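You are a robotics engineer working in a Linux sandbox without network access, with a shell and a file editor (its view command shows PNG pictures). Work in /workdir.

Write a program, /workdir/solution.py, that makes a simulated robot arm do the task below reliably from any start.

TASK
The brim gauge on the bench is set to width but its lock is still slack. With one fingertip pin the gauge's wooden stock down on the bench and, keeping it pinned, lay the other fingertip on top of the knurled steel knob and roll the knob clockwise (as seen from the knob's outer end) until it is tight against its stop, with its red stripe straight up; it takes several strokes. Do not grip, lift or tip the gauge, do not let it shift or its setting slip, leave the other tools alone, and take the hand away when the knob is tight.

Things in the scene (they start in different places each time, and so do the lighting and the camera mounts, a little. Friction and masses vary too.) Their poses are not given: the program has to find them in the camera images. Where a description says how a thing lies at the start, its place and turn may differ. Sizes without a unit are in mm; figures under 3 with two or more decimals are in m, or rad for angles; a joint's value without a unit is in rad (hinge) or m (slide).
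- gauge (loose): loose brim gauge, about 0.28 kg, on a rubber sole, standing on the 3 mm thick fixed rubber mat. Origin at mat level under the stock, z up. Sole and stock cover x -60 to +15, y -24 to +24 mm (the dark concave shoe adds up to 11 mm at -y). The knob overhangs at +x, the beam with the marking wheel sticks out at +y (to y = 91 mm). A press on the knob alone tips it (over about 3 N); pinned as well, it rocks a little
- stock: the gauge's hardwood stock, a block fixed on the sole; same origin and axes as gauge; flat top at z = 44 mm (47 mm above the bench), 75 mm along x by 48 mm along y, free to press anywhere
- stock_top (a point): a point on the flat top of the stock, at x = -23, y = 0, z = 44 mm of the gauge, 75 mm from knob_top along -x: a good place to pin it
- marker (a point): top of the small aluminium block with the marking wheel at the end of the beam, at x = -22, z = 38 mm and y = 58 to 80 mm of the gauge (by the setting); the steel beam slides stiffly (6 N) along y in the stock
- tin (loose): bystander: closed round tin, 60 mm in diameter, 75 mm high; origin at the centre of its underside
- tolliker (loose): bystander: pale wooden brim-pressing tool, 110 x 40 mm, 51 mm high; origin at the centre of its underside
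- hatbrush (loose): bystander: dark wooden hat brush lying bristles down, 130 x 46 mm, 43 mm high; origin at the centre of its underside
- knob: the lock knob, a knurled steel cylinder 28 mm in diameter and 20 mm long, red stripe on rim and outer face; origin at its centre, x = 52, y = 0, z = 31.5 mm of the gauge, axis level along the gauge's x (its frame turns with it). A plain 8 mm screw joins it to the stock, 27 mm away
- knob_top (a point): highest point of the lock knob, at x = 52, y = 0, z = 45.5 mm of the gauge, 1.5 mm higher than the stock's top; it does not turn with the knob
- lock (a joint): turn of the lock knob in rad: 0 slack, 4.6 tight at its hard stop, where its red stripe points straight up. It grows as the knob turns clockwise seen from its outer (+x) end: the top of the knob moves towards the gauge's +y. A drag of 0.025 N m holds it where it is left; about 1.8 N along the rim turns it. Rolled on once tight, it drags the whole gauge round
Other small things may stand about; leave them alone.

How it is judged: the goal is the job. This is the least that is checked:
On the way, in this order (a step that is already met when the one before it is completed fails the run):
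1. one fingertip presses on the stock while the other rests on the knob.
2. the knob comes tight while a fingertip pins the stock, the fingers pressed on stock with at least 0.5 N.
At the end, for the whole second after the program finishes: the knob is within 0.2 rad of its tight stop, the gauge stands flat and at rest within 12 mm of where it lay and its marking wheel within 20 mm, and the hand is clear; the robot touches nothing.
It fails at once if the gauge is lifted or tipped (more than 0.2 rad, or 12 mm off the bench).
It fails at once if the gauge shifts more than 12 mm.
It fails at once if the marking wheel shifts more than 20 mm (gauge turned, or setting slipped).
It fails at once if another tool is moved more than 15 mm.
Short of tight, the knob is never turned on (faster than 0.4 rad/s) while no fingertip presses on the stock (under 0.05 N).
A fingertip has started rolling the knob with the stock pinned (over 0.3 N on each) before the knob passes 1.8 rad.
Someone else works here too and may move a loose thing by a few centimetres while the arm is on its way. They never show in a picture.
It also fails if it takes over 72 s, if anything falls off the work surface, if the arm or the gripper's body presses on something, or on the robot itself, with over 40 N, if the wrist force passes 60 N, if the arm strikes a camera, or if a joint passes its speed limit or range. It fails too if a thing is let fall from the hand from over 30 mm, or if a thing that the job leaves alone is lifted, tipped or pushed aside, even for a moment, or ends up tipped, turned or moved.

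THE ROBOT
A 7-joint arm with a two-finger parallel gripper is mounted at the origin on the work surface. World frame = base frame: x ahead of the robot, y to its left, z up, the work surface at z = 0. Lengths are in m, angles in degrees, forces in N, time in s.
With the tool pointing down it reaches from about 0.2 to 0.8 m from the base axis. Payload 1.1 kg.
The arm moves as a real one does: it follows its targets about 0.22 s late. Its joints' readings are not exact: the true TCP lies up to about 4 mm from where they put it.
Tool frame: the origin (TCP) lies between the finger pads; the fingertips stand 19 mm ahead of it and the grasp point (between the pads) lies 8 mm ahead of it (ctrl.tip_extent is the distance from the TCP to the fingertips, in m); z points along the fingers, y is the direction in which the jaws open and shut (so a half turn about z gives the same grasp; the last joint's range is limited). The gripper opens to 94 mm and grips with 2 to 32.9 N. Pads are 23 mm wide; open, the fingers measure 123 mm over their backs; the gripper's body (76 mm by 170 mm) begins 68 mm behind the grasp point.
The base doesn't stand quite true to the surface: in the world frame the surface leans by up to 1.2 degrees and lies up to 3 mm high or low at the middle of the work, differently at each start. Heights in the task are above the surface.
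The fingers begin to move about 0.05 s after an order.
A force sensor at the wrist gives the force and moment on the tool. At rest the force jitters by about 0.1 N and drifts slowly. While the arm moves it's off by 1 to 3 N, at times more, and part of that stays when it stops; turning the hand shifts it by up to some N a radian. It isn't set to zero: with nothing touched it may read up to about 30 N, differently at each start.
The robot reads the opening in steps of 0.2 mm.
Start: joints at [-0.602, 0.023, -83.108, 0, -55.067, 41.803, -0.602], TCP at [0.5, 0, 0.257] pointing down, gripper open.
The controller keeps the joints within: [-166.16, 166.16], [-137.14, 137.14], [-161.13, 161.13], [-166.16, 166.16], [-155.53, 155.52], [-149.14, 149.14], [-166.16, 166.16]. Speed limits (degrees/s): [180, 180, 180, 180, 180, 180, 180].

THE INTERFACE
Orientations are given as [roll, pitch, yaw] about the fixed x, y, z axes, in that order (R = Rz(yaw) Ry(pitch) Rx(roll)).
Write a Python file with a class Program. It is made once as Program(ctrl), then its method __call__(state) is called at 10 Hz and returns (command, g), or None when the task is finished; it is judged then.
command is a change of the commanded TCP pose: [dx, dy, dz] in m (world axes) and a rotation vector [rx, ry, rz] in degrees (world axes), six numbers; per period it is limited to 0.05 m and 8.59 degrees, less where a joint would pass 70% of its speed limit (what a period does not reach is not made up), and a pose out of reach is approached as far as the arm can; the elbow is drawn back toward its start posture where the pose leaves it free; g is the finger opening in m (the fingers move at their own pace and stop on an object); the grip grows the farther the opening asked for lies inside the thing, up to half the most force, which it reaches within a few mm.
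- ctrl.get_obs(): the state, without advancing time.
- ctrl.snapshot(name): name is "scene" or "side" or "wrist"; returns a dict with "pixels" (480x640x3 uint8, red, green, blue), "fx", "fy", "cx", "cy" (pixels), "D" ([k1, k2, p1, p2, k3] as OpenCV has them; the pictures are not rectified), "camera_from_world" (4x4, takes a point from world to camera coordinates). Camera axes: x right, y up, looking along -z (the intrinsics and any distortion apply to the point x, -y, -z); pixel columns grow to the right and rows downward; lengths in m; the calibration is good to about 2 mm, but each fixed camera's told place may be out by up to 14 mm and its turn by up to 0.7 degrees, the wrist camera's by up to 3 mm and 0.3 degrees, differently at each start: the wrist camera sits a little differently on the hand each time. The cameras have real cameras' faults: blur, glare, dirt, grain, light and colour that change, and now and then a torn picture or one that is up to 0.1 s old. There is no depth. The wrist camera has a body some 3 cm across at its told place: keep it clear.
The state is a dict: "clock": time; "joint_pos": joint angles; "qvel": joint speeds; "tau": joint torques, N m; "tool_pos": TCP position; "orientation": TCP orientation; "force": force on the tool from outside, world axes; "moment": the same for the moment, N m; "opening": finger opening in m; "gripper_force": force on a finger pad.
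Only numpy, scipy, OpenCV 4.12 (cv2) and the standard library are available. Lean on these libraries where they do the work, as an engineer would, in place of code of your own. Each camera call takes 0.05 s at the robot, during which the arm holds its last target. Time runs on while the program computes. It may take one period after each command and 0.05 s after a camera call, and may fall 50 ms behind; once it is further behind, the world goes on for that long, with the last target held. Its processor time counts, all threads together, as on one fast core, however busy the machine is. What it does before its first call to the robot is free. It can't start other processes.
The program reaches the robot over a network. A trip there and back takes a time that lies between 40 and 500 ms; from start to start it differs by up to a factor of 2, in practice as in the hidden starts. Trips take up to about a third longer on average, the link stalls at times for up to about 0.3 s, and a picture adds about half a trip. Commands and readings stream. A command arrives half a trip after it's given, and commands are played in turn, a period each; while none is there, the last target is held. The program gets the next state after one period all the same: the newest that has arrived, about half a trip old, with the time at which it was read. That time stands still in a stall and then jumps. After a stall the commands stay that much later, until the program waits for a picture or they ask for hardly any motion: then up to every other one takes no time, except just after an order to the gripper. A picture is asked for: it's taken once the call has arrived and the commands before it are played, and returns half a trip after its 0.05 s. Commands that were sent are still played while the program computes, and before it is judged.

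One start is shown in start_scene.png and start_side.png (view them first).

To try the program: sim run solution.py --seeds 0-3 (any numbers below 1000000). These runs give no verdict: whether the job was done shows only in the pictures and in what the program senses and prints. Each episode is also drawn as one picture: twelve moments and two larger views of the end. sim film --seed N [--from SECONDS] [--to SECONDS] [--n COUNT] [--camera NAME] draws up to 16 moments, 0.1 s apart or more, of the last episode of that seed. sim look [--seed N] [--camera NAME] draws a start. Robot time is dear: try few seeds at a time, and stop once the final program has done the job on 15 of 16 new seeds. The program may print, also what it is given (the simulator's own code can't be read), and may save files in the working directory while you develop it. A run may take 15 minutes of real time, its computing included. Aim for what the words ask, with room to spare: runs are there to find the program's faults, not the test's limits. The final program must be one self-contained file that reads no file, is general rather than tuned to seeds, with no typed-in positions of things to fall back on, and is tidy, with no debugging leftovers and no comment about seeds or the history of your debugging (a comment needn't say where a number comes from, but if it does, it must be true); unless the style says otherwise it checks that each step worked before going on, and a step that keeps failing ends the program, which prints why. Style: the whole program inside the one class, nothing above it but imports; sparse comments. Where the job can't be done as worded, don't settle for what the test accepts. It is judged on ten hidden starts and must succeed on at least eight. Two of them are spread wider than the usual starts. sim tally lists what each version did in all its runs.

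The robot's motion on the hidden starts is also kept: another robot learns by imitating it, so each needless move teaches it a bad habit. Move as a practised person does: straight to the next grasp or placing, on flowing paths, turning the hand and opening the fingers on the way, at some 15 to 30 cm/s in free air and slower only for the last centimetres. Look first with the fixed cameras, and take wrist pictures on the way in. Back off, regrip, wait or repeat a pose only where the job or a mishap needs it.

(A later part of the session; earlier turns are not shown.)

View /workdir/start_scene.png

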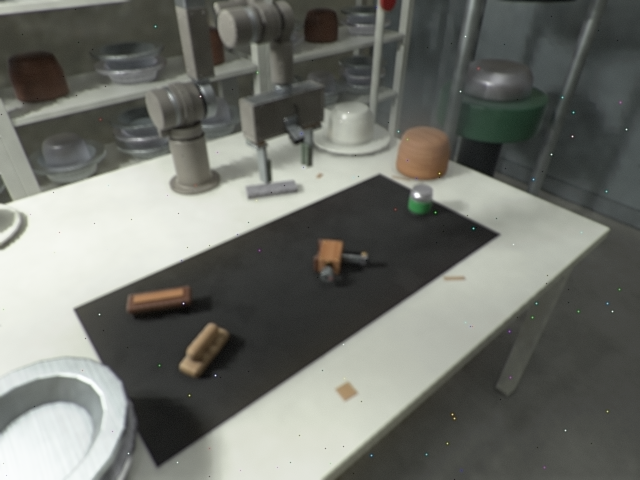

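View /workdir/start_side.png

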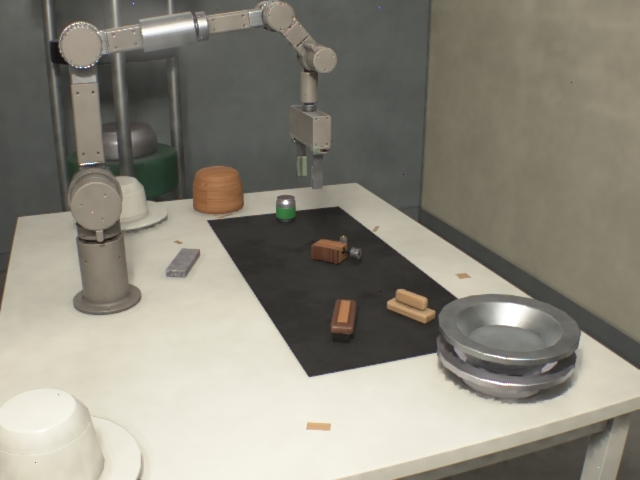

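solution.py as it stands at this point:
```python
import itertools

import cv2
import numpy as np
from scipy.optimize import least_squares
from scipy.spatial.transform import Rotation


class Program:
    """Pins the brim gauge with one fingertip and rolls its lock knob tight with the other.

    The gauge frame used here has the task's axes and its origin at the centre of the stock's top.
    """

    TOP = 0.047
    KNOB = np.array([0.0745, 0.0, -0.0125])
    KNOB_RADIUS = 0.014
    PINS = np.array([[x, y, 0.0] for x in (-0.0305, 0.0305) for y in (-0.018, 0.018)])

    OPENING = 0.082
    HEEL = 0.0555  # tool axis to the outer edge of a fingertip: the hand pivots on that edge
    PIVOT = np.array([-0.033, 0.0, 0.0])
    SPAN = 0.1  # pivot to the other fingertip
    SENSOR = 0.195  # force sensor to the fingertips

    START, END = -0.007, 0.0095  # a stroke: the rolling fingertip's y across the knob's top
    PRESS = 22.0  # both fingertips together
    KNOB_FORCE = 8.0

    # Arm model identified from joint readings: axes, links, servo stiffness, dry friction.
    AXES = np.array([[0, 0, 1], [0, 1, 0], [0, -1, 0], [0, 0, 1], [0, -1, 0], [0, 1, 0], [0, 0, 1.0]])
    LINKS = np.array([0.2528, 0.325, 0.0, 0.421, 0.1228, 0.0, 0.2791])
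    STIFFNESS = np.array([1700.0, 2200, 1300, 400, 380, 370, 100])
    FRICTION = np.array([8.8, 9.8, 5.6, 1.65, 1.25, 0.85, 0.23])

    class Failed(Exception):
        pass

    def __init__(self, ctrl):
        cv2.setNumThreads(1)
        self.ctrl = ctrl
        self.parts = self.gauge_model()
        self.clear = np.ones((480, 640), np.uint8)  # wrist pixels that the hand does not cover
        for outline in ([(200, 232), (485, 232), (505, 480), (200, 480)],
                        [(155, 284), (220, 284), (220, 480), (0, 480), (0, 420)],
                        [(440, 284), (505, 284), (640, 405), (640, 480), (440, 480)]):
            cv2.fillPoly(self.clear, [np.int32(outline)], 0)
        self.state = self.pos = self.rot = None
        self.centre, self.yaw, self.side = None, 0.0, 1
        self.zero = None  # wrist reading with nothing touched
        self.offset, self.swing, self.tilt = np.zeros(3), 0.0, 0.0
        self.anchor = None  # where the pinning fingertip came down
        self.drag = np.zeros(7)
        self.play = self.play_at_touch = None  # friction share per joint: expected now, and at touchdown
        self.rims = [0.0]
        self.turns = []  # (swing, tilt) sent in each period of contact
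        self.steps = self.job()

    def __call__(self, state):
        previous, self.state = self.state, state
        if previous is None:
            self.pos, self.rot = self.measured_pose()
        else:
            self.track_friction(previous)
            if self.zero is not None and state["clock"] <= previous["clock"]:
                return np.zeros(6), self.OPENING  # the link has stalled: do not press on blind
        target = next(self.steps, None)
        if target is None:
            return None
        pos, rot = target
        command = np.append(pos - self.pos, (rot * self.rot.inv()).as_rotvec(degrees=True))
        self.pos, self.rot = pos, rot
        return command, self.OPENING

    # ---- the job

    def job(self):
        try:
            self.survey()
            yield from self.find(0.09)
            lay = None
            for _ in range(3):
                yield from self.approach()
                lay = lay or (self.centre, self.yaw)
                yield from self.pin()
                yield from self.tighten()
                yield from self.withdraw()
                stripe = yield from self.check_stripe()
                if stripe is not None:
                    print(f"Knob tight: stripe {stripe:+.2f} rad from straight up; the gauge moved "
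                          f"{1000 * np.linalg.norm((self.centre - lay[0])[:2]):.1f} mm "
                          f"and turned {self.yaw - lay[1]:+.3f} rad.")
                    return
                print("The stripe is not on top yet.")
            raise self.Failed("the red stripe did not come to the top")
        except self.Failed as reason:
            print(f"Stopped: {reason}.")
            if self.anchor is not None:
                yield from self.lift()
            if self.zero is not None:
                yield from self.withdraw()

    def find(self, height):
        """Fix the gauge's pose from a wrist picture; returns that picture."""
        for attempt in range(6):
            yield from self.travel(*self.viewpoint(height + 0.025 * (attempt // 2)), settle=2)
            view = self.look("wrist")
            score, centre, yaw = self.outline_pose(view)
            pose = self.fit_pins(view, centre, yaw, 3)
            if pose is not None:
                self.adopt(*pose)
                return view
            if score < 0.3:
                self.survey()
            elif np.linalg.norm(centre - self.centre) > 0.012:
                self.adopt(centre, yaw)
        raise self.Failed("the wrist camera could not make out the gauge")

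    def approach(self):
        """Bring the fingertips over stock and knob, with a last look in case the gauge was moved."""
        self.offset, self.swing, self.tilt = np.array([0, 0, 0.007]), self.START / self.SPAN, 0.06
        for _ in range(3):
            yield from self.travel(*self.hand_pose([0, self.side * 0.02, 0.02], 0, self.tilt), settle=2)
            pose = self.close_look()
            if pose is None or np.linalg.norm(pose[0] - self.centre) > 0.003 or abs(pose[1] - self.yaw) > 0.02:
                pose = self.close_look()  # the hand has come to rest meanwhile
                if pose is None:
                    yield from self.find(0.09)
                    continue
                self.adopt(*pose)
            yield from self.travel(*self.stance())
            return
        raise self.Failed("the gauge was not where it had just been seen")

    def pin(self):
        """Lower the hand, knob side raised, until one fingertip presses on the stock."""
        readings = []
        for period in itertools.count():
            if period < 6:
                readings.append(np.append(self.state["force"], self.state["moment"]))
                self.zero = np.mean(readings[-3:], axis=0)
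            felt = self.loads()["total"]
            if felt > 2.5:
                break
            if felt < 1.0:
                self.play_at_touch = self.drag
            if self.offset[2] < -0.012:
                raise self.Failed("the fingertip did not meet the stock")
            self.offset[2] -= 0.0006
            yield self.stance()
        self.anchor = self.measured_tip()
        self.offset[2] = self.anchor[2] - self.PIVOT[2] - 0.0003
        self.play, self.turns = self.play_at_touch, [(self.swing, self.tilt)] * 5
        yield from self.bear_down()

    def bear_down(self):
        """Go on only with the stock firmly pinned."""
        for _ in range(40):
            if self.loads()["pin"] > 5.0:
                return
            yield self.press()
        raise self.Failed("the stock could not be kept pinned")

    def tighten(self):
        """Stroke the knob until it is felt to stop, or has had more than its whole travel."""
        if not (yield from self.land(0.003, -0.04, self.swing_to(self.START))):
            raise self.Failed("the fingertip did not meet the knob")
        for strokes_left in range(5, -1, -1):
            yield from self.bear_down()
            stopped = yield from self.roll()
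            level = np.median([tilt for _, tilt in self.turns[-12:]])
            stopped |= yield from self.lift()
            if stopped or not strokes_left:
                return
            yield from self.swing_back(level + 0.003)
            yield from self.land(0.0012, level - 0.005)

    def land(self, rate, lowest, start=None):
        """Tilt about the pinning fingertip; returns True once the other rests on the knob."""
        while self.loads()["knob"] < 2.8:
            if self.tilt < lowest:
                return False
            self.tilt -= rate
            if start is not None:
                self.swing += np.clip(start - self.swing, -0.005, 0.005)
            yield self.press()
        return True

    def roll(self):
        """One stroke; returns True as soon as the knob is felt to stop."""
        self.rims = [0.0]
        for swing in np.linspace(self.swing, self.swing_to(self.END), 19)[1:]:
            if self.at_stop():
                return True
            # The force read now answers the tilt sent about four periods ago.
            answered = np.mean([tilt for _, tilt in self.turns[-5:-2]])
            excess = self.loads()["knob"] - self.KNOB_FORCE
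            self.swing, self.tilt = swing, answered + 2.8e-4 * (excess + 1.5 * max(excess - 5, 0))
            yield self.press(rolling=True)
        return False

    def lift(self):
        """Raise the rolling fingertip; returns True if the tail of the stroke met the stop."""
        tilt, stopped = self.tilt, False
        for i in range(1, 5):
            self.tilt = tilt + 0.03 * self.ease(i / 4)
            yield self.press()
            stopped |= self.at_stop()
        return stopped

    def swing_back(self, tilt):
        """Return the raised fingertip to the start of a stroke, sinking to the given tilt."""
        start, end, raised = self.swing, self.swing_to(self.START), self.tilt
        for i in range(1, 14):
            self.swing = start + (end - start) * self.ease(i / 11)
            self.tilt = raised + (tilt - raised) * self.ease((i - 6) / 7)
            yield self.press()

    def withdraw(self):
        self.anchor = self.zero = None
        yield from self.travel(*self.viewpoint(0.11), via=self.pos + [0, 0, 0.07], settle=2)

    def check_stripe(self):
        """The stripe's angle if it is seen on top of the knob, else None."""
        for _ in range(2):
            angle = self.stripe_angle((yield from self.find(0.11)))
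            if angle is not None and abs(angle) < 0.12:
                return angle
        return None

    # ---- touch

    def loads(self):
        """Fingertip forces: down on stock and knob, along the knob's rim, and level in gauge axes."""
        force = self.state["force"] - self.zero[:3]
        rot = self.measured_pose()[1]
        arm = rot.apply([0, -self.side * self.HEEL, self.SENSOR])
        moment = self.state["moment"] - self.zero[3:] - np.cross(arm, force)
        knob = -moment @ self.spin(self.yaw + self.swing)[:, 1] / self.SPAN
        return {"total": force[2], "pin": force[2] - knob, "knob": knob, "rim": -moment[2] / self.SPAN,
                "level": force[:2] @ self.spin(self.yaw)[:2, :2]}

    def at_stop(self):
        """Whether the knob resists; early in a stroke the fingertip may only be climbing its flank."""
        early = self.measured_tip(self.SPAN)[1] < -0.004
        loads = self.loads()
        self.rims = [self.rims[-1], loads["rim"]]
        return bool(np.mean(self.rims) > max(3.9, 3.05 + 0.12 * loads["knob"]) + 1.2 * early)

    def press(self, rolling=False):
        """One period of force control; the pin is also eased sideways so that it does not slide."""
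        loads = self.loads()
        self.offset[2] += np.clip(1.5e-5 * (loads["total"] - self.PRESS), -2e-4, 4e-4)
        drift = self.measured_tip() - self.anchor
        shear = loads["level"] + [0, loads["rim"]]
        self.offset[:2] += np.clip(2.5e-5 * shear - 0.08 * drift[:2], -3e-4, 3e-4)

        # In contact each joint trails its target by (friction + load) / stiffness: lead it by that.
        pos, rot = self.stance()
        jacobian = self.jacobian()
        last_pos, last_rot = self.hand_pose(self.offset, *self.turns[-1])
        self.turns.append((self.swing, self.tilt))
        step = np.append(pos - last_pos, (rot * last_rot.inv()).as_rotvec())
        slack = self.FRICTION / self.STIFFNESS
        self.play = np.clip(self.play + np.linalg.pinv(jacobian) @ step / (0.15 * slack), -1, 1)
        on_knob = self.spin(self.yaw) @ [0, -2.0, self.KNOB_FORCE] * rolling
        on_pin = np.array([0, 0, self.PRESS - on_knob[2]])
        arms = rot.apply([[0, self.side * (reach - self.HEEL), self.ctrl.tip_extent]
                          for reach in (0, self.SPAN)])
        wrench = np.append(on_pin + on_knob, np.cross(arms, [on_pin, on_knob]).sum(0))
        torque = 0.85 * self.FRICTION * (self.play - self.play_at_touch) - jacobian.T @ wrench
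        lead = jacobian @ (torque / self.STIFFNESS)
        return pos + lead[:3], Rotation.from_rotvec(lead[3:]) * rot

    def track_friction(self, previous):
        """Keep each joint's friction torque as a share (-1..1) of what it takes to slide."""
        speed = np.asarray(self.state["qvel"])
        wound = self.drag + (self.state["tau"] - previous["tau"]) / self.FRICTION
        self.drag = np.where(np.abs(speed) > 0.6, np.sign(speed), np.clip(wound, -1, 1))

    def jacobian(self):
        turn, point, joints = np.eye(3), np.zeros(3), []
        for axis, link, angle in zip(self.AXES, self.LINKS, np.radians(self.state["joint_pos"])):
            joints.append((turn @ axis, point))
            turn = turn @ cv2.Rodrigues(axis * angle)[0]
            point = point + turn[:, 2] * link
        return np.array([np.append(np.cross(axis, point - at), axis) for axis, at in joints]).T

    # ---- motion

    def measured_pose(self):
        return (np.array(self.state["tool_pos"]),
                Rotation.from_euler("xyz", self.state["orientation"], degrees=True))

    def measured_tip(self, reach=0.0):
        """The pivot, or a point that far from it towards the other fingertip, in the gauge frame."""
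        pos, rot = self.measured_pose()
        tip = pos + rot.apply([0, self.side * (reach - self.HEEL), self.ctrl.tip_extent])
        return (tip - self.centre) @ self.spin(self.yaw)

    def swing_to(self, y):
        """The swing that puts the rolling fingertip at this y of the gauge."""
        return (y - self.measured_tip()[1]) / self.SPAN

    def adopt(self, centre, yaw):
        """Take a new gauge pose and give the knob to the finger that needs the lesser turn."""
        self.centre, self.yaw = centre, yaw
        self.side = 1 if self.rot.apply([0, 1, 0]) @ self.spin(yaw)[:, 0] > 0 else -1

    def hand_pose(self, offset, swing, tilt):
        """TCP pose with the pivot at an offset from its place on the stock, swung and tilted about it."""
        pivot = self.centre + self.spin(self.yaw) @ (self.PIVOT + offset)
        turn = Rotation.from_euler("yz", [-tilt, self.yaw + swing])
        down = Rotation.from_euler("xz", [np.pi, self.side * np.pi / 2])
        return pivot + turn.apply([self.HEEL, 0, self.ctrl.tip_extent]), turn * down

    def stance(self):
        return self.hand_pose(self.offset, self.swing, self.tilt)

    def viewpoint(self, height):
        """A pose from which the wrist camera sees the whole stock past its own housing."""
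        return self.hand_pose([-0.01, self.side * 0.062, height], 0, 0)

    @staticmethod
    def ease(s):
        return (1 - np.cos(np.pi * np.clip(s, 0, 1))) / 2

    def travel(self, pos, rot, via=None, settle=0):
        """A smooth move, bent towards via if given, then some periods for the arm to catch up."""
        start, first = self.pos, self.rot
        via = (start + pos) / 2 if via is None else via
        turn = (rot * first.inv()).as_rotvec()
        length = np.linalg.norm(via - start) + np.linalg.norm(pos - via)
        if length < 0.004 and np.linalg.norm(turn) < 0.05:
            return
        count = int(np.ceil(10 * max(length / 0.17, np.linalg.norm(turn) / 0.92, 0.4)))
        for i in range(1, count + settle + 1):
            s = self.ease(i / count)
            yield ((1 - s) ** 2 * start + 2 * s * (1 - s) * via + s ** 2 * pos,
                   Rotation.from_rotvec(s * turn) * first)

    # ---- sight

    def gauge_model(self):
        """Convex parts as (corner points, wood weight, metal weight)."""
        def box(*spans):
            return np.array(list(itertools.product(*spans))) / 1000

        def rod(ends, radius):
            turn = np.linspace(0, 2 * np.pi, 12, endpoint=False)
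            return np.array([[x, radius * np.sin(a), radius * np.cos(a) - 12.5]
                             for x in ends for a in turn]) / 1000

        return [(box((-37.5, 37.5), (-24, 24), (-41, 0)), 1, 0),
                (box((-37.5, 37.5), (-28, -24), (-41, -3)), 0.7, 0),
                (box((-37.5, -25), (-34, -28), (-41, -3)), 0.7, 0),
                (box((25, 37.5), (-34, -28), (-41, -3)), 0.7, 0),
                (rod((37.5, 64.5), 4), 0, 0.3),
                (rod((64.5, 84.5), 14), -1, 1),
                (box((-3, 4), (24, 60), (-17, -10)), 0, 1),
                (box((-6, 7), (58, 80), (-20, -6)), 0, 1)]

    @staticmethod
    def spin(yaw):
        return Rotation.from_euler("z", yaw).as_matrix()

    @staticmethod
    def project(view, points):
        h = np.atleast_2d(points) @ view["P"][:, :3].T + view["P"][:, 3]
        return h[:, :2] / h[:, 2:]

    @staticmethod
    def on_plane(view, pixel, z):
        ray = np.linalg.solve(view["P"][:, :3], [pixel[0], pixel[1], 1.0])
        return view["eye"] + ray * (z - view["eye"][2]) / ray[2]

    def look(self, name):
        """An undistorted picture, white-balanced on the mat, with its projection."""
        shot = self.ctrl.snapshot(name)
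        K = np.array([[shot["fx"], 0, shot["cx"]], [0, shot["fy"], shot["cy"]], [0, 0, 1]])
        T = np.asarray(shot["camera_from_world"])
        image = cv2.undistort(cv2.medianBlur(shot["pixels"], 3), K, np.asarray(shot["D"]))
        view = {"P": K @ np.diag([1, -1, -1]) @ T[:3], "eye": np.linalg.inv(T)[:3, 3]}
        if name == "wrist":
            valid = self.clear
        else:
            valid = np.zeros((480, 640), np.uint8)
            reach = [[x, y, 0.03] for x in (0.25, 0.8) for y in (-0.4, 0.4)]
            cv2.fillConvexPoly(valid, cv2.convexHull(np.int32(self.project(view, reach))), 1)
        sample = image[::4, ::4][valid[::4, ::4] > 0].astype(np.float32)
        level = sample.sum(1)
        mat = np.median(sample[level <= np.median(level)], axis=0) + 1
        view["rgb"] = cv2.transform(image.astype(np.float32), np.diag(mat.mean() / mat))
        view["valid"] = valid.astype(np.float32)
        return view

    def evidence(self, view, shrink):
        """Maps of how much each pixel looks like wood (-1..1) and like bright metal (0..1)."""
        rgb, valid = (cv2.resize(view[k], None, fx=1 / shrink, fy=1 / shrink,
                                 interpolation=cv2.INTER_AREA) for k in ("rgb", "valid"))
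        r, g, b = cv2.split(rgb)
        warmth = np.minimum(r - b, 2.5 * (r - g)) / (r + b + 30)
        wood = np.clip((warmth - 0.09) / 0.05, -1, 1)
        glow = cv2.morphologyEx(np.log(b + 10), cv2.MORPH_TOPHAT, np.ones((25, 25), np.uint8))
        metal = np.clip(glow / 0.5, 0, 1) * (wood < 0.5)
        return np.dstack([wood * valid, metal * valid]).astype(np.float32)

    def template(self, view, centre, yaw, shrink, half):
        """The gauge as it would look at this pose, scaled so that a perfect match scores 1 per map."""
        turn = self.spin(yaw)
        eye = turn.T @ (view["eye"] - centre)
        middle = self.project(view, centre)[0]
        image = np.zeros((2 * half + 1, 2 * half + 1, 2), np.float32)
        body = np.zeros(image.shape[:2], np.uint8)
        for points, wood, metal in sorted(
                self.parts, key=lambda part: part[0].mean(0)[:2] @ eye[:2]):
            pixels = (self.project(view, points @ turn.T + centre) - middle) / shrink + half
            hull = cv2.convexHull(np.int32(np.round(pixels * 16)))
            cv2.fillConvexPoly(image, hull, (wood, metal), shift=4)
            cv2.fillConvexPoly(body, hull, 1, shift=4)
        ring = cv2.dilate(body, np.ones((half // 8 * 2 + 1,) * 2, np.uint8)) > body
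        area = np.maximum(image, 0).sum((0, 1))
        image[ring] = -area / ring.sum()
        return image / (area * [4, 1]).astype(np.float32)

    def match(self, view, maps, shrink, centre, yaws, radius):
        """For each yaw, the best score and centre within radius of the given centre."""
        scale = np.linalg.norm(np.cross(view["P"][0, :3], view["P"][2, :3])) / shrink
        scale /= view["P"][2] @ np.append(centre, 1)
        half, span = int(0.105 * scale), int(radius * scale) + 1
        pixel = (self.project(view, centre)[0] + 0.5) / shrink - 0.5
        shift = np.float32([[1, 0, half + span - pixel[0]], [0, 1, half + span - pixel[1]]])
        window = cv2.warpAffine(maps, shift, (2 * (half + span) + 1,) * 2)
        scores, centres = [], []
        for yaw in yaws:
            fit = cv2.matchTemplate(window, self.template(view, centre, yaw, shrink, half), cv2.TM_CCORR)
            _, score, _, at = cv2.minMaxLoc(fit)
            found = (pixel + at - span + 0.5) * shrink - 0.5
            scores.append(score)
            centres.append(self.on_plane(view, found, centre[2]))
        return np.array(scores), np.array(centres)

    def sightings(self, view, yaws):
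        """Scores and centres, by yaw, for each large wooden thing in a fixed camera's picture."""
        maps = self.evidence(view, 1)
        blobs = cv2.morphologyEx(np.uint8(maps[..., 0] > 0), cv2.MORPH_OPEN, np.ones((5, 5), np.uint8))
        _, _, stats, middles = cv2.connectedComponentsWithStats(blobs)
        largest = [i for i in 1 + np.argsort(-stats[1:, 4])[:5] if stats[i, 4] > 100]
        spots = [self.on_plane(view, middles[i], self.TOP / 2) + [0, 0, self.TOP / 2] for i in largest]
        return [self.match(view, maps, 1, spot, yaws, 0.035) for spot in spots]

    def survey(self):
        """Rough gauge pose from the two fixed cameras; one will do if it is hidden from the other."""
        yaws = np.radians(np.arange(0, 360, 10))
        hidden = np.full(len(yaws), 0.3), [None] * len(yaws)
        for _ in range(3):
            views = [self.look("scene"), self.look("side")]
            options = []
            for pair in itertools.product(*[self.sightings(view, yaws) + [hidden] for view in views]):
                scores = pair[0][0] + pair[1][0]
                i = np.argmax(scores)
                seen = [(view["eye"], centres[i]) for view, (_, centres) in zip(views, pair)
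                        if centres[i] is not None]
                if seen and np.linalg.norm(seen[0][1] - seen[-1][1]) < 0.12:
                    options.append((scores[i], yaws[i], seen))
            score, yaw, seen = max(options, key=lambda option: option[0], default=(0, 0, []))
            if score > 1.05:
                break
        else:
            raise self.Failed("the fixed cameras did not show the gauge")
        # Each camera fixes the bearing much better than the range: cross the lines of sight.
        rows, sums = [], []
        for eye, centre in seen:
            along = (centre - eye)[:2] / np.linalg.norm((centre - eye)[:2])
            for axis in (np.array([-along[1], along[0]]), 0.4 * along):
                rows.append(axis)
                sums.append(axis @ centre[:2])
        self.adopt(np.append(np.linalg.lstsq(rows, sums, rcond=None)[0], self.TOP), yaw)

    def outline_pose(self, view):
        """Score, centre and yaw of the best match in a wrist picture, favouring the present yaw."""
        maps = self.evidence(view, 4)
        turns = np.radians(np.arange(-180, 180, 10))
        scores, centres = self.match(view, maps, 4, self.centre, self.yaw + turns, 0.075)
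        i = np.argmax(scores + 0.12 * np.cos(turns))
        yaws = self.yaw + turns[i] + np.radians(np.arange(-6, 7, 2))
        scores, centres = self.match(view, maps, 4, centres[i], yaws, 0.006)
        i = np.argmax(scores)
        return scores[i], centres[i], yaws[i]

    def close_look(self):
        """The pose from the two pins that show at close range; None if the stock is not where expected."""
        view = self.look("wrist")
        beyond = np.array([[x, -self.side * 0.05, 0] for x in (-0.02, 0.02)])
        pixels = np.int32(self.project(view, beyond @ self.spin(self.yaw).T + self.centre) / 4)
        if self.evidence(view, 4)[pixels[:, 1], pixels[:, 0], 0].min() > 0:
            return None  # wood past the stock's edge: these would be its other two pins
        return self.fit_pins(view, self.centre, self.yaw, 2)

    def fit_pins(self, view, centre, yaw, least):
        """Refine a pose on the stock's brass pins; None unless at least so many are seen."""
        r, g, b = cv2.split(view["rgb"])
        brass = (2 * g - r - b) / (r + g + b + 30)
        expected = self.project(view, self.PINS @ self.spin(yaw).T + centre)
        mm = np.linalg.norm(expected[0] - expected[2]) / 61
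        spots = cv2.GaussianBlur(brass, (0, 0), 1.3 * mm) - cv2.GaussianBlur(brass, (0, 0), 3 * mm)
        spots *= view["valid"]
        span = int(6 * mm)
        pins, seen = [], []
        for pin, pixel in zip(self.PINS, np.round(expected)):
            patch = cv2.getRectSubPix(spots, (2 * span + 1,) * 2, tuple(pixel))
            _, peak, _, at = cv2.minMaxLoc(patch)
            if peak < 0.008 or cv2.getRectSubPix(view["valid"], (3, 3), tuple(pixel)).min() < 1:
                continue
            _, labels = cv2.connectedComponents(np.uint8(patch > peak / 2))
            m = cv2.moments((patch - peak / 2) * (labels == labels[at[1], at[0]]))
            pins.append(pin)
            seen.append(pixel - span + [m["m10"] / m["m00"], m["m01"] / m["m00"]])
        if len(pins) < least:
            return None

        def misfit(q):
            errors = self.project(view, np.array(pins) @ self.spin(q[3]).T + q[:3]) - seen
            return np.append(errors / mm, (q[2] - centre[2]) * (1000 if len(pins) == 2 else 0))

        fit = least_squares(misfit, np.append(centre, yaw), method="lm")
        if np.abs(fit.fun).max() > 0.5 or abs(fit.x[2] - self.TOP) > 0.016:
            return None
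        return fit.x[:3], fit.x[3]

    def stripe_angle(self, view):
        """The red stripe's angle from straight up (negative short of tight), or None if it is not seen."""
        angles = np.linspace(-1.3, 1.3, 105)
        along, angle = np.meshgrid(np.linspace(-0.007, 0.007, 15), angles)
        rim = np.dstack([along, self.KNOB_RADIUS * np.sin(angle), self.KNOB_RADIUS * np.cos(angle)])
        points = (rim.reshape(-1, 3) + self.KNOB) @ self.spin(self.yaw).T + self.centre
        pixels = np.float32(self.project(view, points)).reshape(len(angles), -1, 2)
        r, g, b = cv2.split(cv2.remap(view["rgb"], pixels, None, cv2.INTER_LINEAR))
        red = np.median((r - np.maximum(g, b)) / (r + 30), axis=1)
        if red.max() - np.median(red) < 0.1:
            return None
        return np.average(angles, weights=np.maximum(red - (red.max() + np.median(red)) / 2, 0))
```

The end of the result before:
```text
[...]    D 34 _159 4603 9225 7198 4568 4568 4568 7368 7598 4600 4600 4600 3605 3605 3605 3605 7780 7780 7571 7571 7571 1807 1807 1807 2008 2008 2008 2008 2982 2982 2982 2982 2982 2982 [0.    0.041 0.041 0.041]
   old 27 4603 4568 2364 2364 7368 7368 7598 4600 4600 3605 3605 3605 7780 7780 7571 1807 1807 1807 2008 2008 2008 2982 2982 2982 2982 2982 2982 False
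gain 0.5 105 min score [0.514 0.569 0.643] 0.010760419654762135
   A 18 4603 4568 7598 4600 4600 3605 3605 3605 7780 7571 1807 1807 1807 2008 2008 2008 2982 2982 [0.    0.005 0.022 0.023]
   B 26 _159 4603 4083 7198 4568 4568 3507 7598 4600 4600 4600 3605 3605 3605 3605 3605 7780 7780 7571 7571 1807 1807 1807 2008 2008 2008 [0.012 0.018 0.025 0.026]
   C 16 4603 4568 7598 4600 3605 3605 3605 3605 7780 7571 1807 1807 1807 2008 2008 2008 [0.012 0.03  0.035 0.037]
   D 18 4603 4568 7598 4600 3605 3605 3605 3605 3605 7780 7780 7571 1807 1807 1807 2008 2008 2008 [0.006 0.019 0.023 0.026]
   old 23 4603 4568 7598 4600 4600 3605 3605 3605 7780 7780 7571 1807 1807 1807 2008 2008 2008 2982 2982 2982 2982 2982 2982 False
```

```bash
cd /workdir; python3 - <<'E'
s=open('solution.py').read()
def between(a,b,new):
    global s
    i=s.index(a);j=s.index(b,i);s=s[:i]+new+s[j:]
def rep(a,b):
    global s
    assert a in s,a
    s=s.replace(a,b)
between('    def fit_pins','    def stripe_angle','''    def spot_pins(self, view, expected, mm, blue):
        """Indices and pixels of the brass spots near where pins are expected; mm is in pixels."""
        r, g, b = cv2.split(cv2.GaussianBlur(view["rgb"], (0, 0), 0.8 * mm))
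        brass = (2 * g - (2 - blue) * r - blue * b) / (r + g + b + 30)
        disc = cv2.getStructuringElement(cv2.MORPH_ELLIPSE, (2 * int(4 * mm) + 1,) * 2)
        spots = cv2.morphologyEx(brass, cv2.MORPH_TOPHAT, disc) * view["valid"]
        span = int(6 * mm)
        found, seen = [], []
        for i, pixel in enumerate(np.round(expected)):
            patch = cv2.getRectSubPix(spots, (2 * span + 1,) * 2, tuple(pixel))
            _, peak, _, at = cv2.minMaxLoc(patch)
            if peak < 0.015 or cv2.getRectSubPix(view["valid"], (3, 3), tuple(pixel)).min() < 1:
                continue
            _, labels = cv2.connectedComponents(np.uint8(patch > peak / 2))
            m = cv2.moments((patch - peak / 2) * (labels == labels[at[1], at[0]]))
            found.append(i)
            seen.append(pixel - span + [m["m10"] / m["m00"], m["m01"] / m["m00"]])
        return found, seen

    def fit_pins(self, view, centre, yaw, least):
        """Refine a pose on the stock's brass pins; None unless at least so many are seen."""
        expected = self.project(view, self.PINS @ self.spin(yaw).T + centre)
        mm = np.linalg.norm(expected[0] - expected[2]) / 61

        def misfit(q, found, seen):
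            errors = self.project(view, self.PINS[found] @ self.spin(q[3]).T + q[:3]) - seen
            return np.append(errors / mm, (q[2] - centre[2]) * (1000 if len(found) == 2 else 0))

        for blue in (1.0, 0.5):  # the second mix of colours suits overexposed pictures
            found, seen = self.spot_pins(view, expected, mm, blue)
            if len(found) >= least:
                fit = least_squares(misfit, np.append(centre, yaw), method="lm", args=(found, seen))
                if np.abs(fit.fun).max() < 0.5 and abs(fit.x[2] - self.TOP) < 0.016:
                    return fit.x[:3], fit.x[3]
        return None

''')
rep('''np.radians(np.arange(-6, 7, 2))
        scores, centres = self.match(view, maps, 4, centres[i], yaws, 0.006)''','''np.radians(np.arange(-7.5, 8, 1.5))
        scores, centres = self.match(view, self.evidence(view, 2), 2, centres[i], yaws, 0.005)''')
rep('''        maps = self.evidence(view, 4)
        turns''','''        turns''')
rep('self.match(view, maps, 4, self.centre','self.match(view, self.evidence(view, 4), 4, self.centre')
rep('''                self.adopt(centre, yaw)
        raise''','''                self.adopt(centre, yaw)
            elif attempt >= 3 and score > 0.6:
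                # Glare hides the pins: go by the outline, and err on the high side.
                self.adopt(np.append(centre[:2], max(centre[2], self.TOP + 0.006)), yaw)
                return view
        raise''')
rep('''                if pose is None:
                    yield from self.find(0.09)
                    continue
                self.adopt(*pose)
''','''                if pose is not None:
                    self.adopt(*pose)
                else:
                    before = self.centre
                    yield from self.find(0.09)
                    if np.linalg.norm((self.centre - before)[:2]) > 0.005:
                        continue
''')
rep('''            yield from self.travel(*self.stance())
            return''','''            yield from self.travel(*self.stance())
            return''')
rep('self.offset[2] < -0.012','self.offset[2] < -0.016')
open('solution.py','w').write(s)
E
cat > b4.py <<'E'
import pickle,glob,numpy as np,solution,time
np.set_printoptions(precision=3,suppress=True,linewidth=200)
class C:
    tip_extent=.019
    def snapshot(s,n): return s.x
c=C();p=solution.Program(c)
for gain in (1,1.3):
  E=[];bad=[];T=[]
  for f in sorted(glob.glob('data/r_*'))[3:]:
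    log,pics=pickle.load(open(f,'rb'))
    for n,x,cen,yaw,t in pics:
        if n!='wrist': continue
        c.x=x;v=p.look(n);p.centre,p.yaw,p.side=cen,yaw,log[-1]['side']
        if v['eye'][2]<.25:
            if gain==1 and not p.close_look(): bad.append('h'+f[-8:-4])
            continue
        t=time.process_time();sc,ce,y=p.outline_pose(v);r=p.fit_pins(v,ce,y,3);T.append(time.process_time()-t)
        if not r: bad.append(f[-8:-4]);continue
        if gain!=1: c.x=dict(x,pixels=np.uint8(np.clip(x['pixels']*gain,0,255)));sc,ce,y=p.outline_pose(p.look(n))
        k=lambda c,y:c+p.spin(y)@[.0745,0,0]
        E.append([*((k(ce,y)-k(*r))@p.spin(r[1]))[:2]*1e3,y-r[1],sc])
  E=np.array(E);print(gain,bad,len(E),np.mean(T),'\n',E.mean(0),E.std(0),E.min(0),E.max(0))
E
python3 b4.py
```

```text
1 ['4603', '4568', 'h7598', 'h4600', '4600', '3605', 'h3605', 'h3605', 'h7780', 'h7780', '7571', 'h1807', 'h1807', '1807', 'h2008', 'h2008', '2008'] 58 0.14189856024615383 
 [0.291 0.047 0.003 0.917] [0.569 0.731 0.011 0.107] [-1.012 -1.74  -0.019  0.605] [1.432 2.347 0.038 1.115]
1.3 ['4603', '4568', '4600', '3605', '7571', '1807', '2008'] 58 0.1393132562307691 
 [0.336 0.04  0.007 0.87 ] [0.615 0.833 0.019 0.123] [-1.012 -1.74  -0.019  0.482] [1.991 3.03  0.116 1.058]
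```

```bash
cd /workdir; sed -i 's/attempt >= 3 and score > 0.6/attempt >= 3 and score > 0.5/' solution.py
cat solution.py wrap.txt | sed 's/r=super().fit_pins(view,centre,yaw,least)/r=None/' > dev_nopins.py; sim run dev_nopins.py --seeds 23 | grep -v -e printed -e drawn -e 'pins '; sim run solution.py --seeds 0 | grep -v -e printed -e drawn; sim run solution.py --seeds 200-207 | grep -v -e printed -e drawn
```

```text
seed 23: ran (30.66 s, 1.57 s of it while the program computed)
  peaks (forces smoothed over 0.04 s; joint_speed as a share of its limit): {'wrist_N': 26.58, 'joint_speed': 0.46}
    stripe -0.03189880865842368
    Knob tight: stripe -0.03 rad from straight up; the gauge moved 0.0 mm and turned +0.000 rad.
    id 475 strokes 4 min pin 9.0 at [674.7 -26.   53. ]
1 run
seed 0: ran (22.0 s, 0.65 s of it while the program computed)
  peaks (forces smoothed over 0.04 s; joint_speed as a share of its limit): {'wrist_N': 30.11, 'joint_speed': 0.15}
    Knob tight: stripe +0.01 rad from straight up; the gauge moved 0.8 mm and turned +0.003 rad.
1 run
seed 200: ran (24.34 s, 0.65 s of it while the program computed)
  peaks (forces smoothed over 0.04 s; joint_speed as a share of its limit): {'wrist_N': 28.26, 'joint_speed': 0.42}
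    Knob tight: stripe -0.02 rad from straight up; the gauge moved 0.1 mm and turned +0.002 rad.
seed 201: ran (23.74 s, 0.69 s of it while the program computed)
  peaks (forces smoothed over 0.04 s; joint_speed as a share of its limit): {'wrist_N': 29.65, 'joint_speed': 0.44}
    Knob tight: stripe -0.02 rad from straight up; the gauge moved 0.1 mm and turned +0.006 rad.
seed 202: ran (24.0 s, 0.7 s of it while the program computed)
  peaks (forces smoothed over 0.04 s; joint_speed as a share of its limit): {'wrist_N': 30.77, 'joint_speed': 0.37}
    Knob tight: stripe -0.02 rad from straight up; the gauge moved 0.2 mm and turned +0.008 rad.
seed 203: ran (27.5 s, 0.61 s of it while the program computed)
  peaks (forces smoothed over 0.04 s; joint_speed as a share of its limit): {'wrist_N': 25.63, 'joint_speed': 0.21}
    Knob tight: stripe -0.01 rad from straight up; the gauge moved 0.4 mm and turned +0.030 rad.
seed 204: ran (27.11 s, 0.75 s of it while the program computed)
  peaks (forces smoothed over 0.04 s; joint_speed as a share of its limit): {'wrist_N': 29.16, 'joint_speed': 0.14}
    Knob tight: stripe -0.02 rad from straight up; the gauge moved 0.4 mm and turned -0.001 rad.
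seed 205: ran (23.47 s, 0.62 s of it while the program computed)
  peaks (forces smoothed over 0.04 s; joint_speed as a share of its limit): {'wrist_N': 24.79, 'joint_speed': 0.46}
    Knob tight: stripe +0.04 rad from straight up; the gauge moved 0.7 mm and turned +0.017 rad.
seed 206: ran (22.56 s, 0.74 s of it while the program computed)
  peaks (forces smoothed over 0.04 s; joint_speed as a share of its limit): {'wrist_N': 30.17, 'joint_speed': 0.3}
    Knob tight: stripe -0.05 rad from straight up; the gauge moved 0.2 mm and turned +0.039 rad.
seed 207: ran (23.65 s, 0.54 s of it while the program computed)
  peaks (forces smoothed over 0.04 s; joint_speed as a share of its limit): {'wrist_N': 30.78, 'joint_speed': 0.44}
    Knob tight: stripe +0.01 rad from straight up; the gauge moved 0.8 mm and turned +0.066 rad.
8 run
```

```bash
cd /workdir; sim run solution.py --seeds 208-215 | grep -v -e printed; sim film --seed 207 --camera side --from 0 --to 23 --n 12
```

```text
seed 208: ran (25.03 s, 0.82 s of it while the program computed)
  peaks (forces smoothed over 0.04 s; joint_speed as a share of its limit): {'wrist_N': 29.25, 'joint_speed': 0.17}
    Knob tight: stripe -0.00 rad from straight up; the gauge moved 0.3 mm and turned +0.031 rad.
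seed 209: ran (27.13 s, 0.56 s of it while the program computed)
  peaks (forces smoothed over 0.04 s; joint_speed as a share of its limit): {'wrist_N': 29.73, 'joint_speed': 0.5}
    Knob tight: stripe -0.00 rad from straight up; the gauge moved 0.4 mm and turned +0.030 rad.
seed 210: ran (27.63 s, 0.89 s of it while the program computed)
  peaks (forces smoothed over 0.04 s; joint_speed as a share of its limit): {'wrist_N': 25.56, 'joint_speed': 0.34}
    Knob tight: stripe +0.02 rad from straight up; the gauge moved 0.2 mm and turned +0.019 rad.
seed 211: ran (23.55 s, 0.75 s of it while the program computed)
  peaks (forces smoothed over 0.04 s; joint_speed as a share of its limit): {'wrist_N': 27.1, 'joint_speed': 0.2}
    Knob tight: stripe +0.02 rad from straight up; the gauge moved 0.4 mm and turned +0.002 rad.
seed 212: ran (27.3 s, 0.78 s of it while the program computed)
  peaks (forces smoothed over 0.04 s; joint_speed as a share of its limit): {'wrist_N': 29.32, 'joint_speed': 0.14}
    Knob tight: stripe +0.02 rad from straight up; the gauge moved 0.7 mm and turned -0.001 rad.
seed 213: ran (24.27 s, 0.74 s of it while the program computed)
  peaks (forces smoothed over 0.04 s; joint_speed as a share of its limit): {'wrist_N': 25.66, 'joint_speed': 0.3}
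    Knob tight: stripe -0.01 rad from straight up; the gauge moved 0.4 mm and turned -0.001 rad.
seed 214: ran (23.37 s, 0.62 s of it while the program computed)
  peaks (forces smoothed over 0.04 s; joint_speed as a share of its limit): {'wrist_N': 33.02, 'joint_speed': 0.16}
    Knob tight: stripe +0.02 rad from straight up; the gauge moved 0.3 mm and turned -0.003 rad.
seed 215: ran (23.19 s, 0.59 s of it while the program computed)
  peaks (forces smoothed over 0.04 s; joint_speed as a share of its limit): {'wrist_N': 28.02, 'joint_speed': 0.15}
    Knob tight: stripe +0.01 rad from straight up; the gauge moved 0.4 mm and turned -0.002 rad.
seed 208 drawn, picture: /workdir/pics/film_69_208.png
seed 209 drawn, picture: /workdir/pics/film_69_209.png
seed 210 drawn, picture: /workdir/pics/film_69_210.png
seed 211 drawn, picture: /workdir/pics/film_69_211.png
seed 212 drawn, picture: /workdir/pics/film_69_212.png
seed 213 drawn, picture: /workdir/pics/film_69_213.png
seed 214 drawn, picture: /workdir/pics/film_69_214.png
seed 215 drawn, picture: /workdir/pics/film_69_215.png
8 run
picture: /workdir/pics/part_2_207.png
```

View /workdir/pics/film_69_214.png

View /workdir/pics/part_2_207.png

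```bash
cd /workdir; sim tally; grep -n -e 'print(' -e 'open(' -e seed -e dbg -e 'self.tag' solution.py; sed -n 72,140p solution.py; python3 - <<'E'
import cv2,glob,numpy as np
o=[]
for s in range(200,216):
    im=cv2.imread(glob.glob(f'pics/film_*_{s}.png')[0]);o.append(im[685:925,130:470])
cv2.imwrite('m.png',np.vstack([np.hstack(o[i:i+4]) for i in range(0,16,4)]))
E
```

View /workdir/m.png

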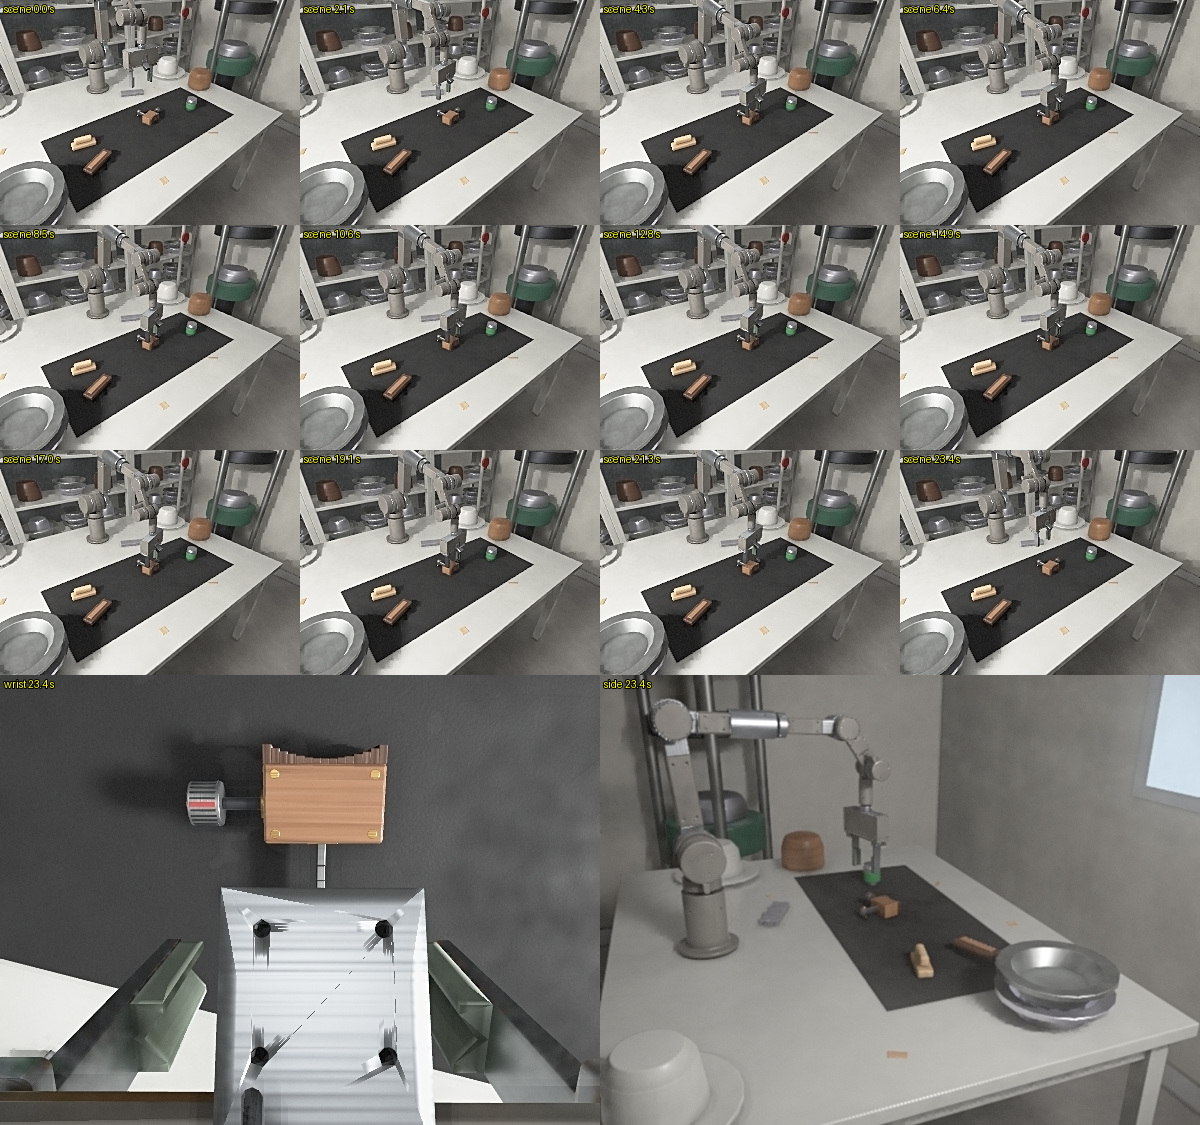

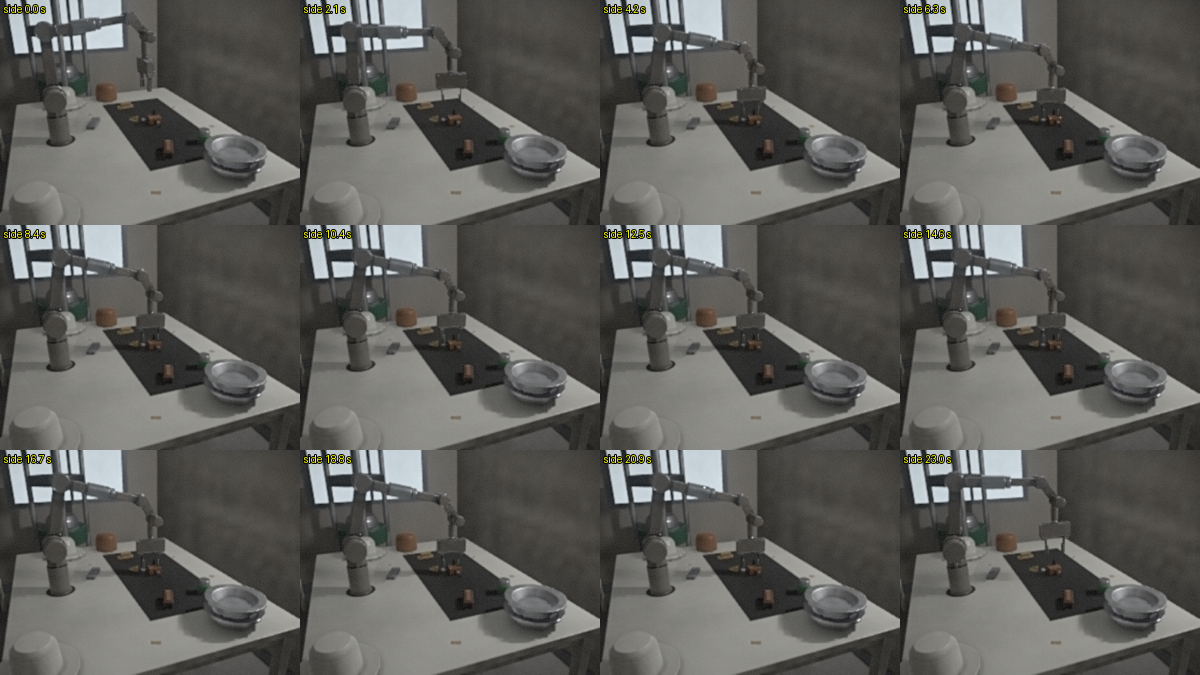

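```text
versions 1-3: 14 runs
version 4, dev.py: 3 runs, on seeds 1-3; peak wrist force 30 N, highest fall 0 mm, largest shift of a thing to be left alone 19 mm
version 5, dev.py: 3 runs, on seeds 1-3; peak wrist force 30 N, highest fall 0 mm, largest shift of a thing to be left alone 4 mm
version 6, dev.py: 6 runs, on seeds 4-9; peak wrist force 31 N, highest fall 0 mm, largest shift of a thing to be left alone 3 mm
version 7, dev.py: 7 runs, on seeds 10-16; peak wrist force 29 N, highest fall 0 mm, largest shift of a thing to be left alone 1 mm
version 8, dev_nudge.py: 4 runs, on seeds 17-20; peak wrist force 27 N, highest fall 0 mm, largest shift of a thing to be left alone 2 mm
version 9, solution.py: 8 runs, on seeds 100-107; peak wrist force 30 N, highest fall 0 mm, largest shift of a thing to be left alone 1 mm
version 10, dev.py: 1 runs, on seeds 103; peak wrist force 1 N, highest fall 0 mm, largest shift of a thing to be left alone 0 mm
version 11, solution.py: 2 runs, on seeds 0,103; peak wrist force 27 N, highest fall 0 mm, largest shift of a thing to be left alone 2 mm
version 12, dev_nudge.py: 2 runs, on seeds 21-22; peak wrist force 31 N, highest fall 0 mm, largest shift of a thing to be left alone 1 mm
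version 13, dev.py: 1 runs, on seeds 0; peak wrist force 1 N, highest fall 0 mm, largest shift of a thing to be left alone 0 mm
version 14, dev_nopins.py: 1 runs, on seeds 23; peak wrist force 27 N, highest fall 0 mm, largest shift of a thing to be left alone 0 mm
version 15, solution.py as it stands: 17 runs, on seeds 0,200-215; peak wrist force 33 N, highest fall 0 mm, largest shift of a thing to be left alone 4 mm
90:                    print(f"Knob tight: stripe {stripe:+.2f} rad from straight up; the gauge moved "
94:                print("The stripe is not on top yet.")
97:            print(f"Stopped: {reason}.")
        self.pos, self.rot = pos, rot
        return command, self.OPENING

    # ---- the job

    def job(self):
        try:
            self.survey()
            yield from self.find(0.09)
            lay = None
            for _ in range(3):
                yield from self.approach()
                lay = lay or (self.centre, self.yaw)
                yield from self.pin()
                yield from self.tighten()
                yield from self.withdraw()
                stripe = yield from self.check_stripe()
                if stripe is not None:
                    print(f"Knob tight: stripe {stripe:+.2f} rad from straight up; the gauge moved "
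                          f"{1000 * np.linalg.norm((self.centre - lay[0])[:2]):.1f} mm "
                          f"and turned {self.yaw - lay[1]:+.3f} rad.")
                    return
                print("The stripe is not on top yet.")
            raise self.Failed("the red stripe did not come to the top")
        except self.Failed as reason:
            print(f"Stopped: {reason}.")
            if self.anchor is not None:
                yield from self.lift()
            if self.zero is not None:
                yield from self.withdraw()

    def find(self, height):
        """Fix the gauge's pose from a wrist picture; returns that picture."""
        for attempt in range(6):
            yield from self.travel(*self.viewpoint(height + 0.025 * (attempt // 2)), settle=2)
            view = self.look("wrist")
            score, centre, yaw = self.outline_pose(view)
            pose = self.fit_pins(view, centre, yaw, 3)
            if pose is not None:
                self.adopt(*pose)
                return view
            if score < 0.3:
                self.survey()
            elif np.linalg.norm(centre - self.centre) > 0.012:
                self.adopt(centre, yaw)
            elif attempt >= 3 and score > 0.5:
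                # Glare hides the pins: go by the outline, and err on the high side.
                self.adopt(np.append(centre[:2], max(centre[2], self.TOP + 0.006)), yaw)
                return view
        raise self.Failed("the wrist camera could not make out the gauge")

    def approach(self):
        """Bring the fingertips over stock and knob, with a last look in case the gauge was moved."""
        self.offset, self.swing, self.tilt = np.array([0, 0, 0.007]), self.START / self.SPAN, 0.06
        for _ in range(3):
            yield from self.travel(*self.hand_pose([0, self.side * 0.02, 0.02], 0, self.tilt), settle=2)
            pose = self.close_look()
            if pose is None or np.linalg.norm(pose[0] - self.centre) > 0.003 or abs(pose[1] - self.yaw) > 0.02:
                pose = self.close_look()  # the hand has come to rest meanwhile
                if pose is not None:
                    self.adopt(*pose)
                else:
                    before = self.centre
                    yield from self.find(0.09)
                    if np.linalg.norm((self.centre - before)[:2]) > 0.005:
                        continue
            yield from self.travel(*self.stance())
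            return
        raise self.Failed("the gauge was not where it had just been seen")
```

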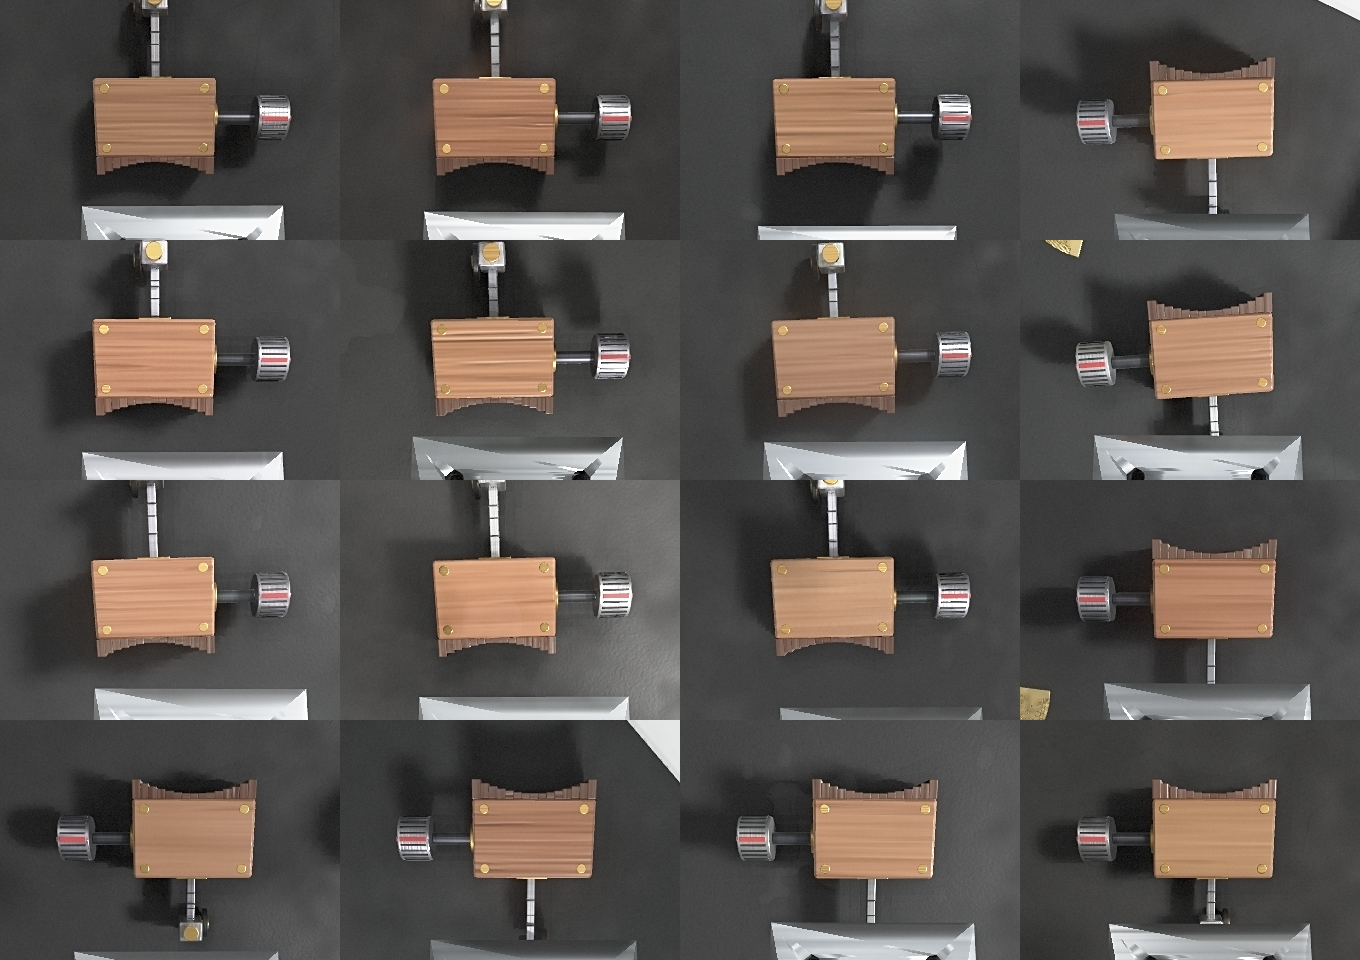

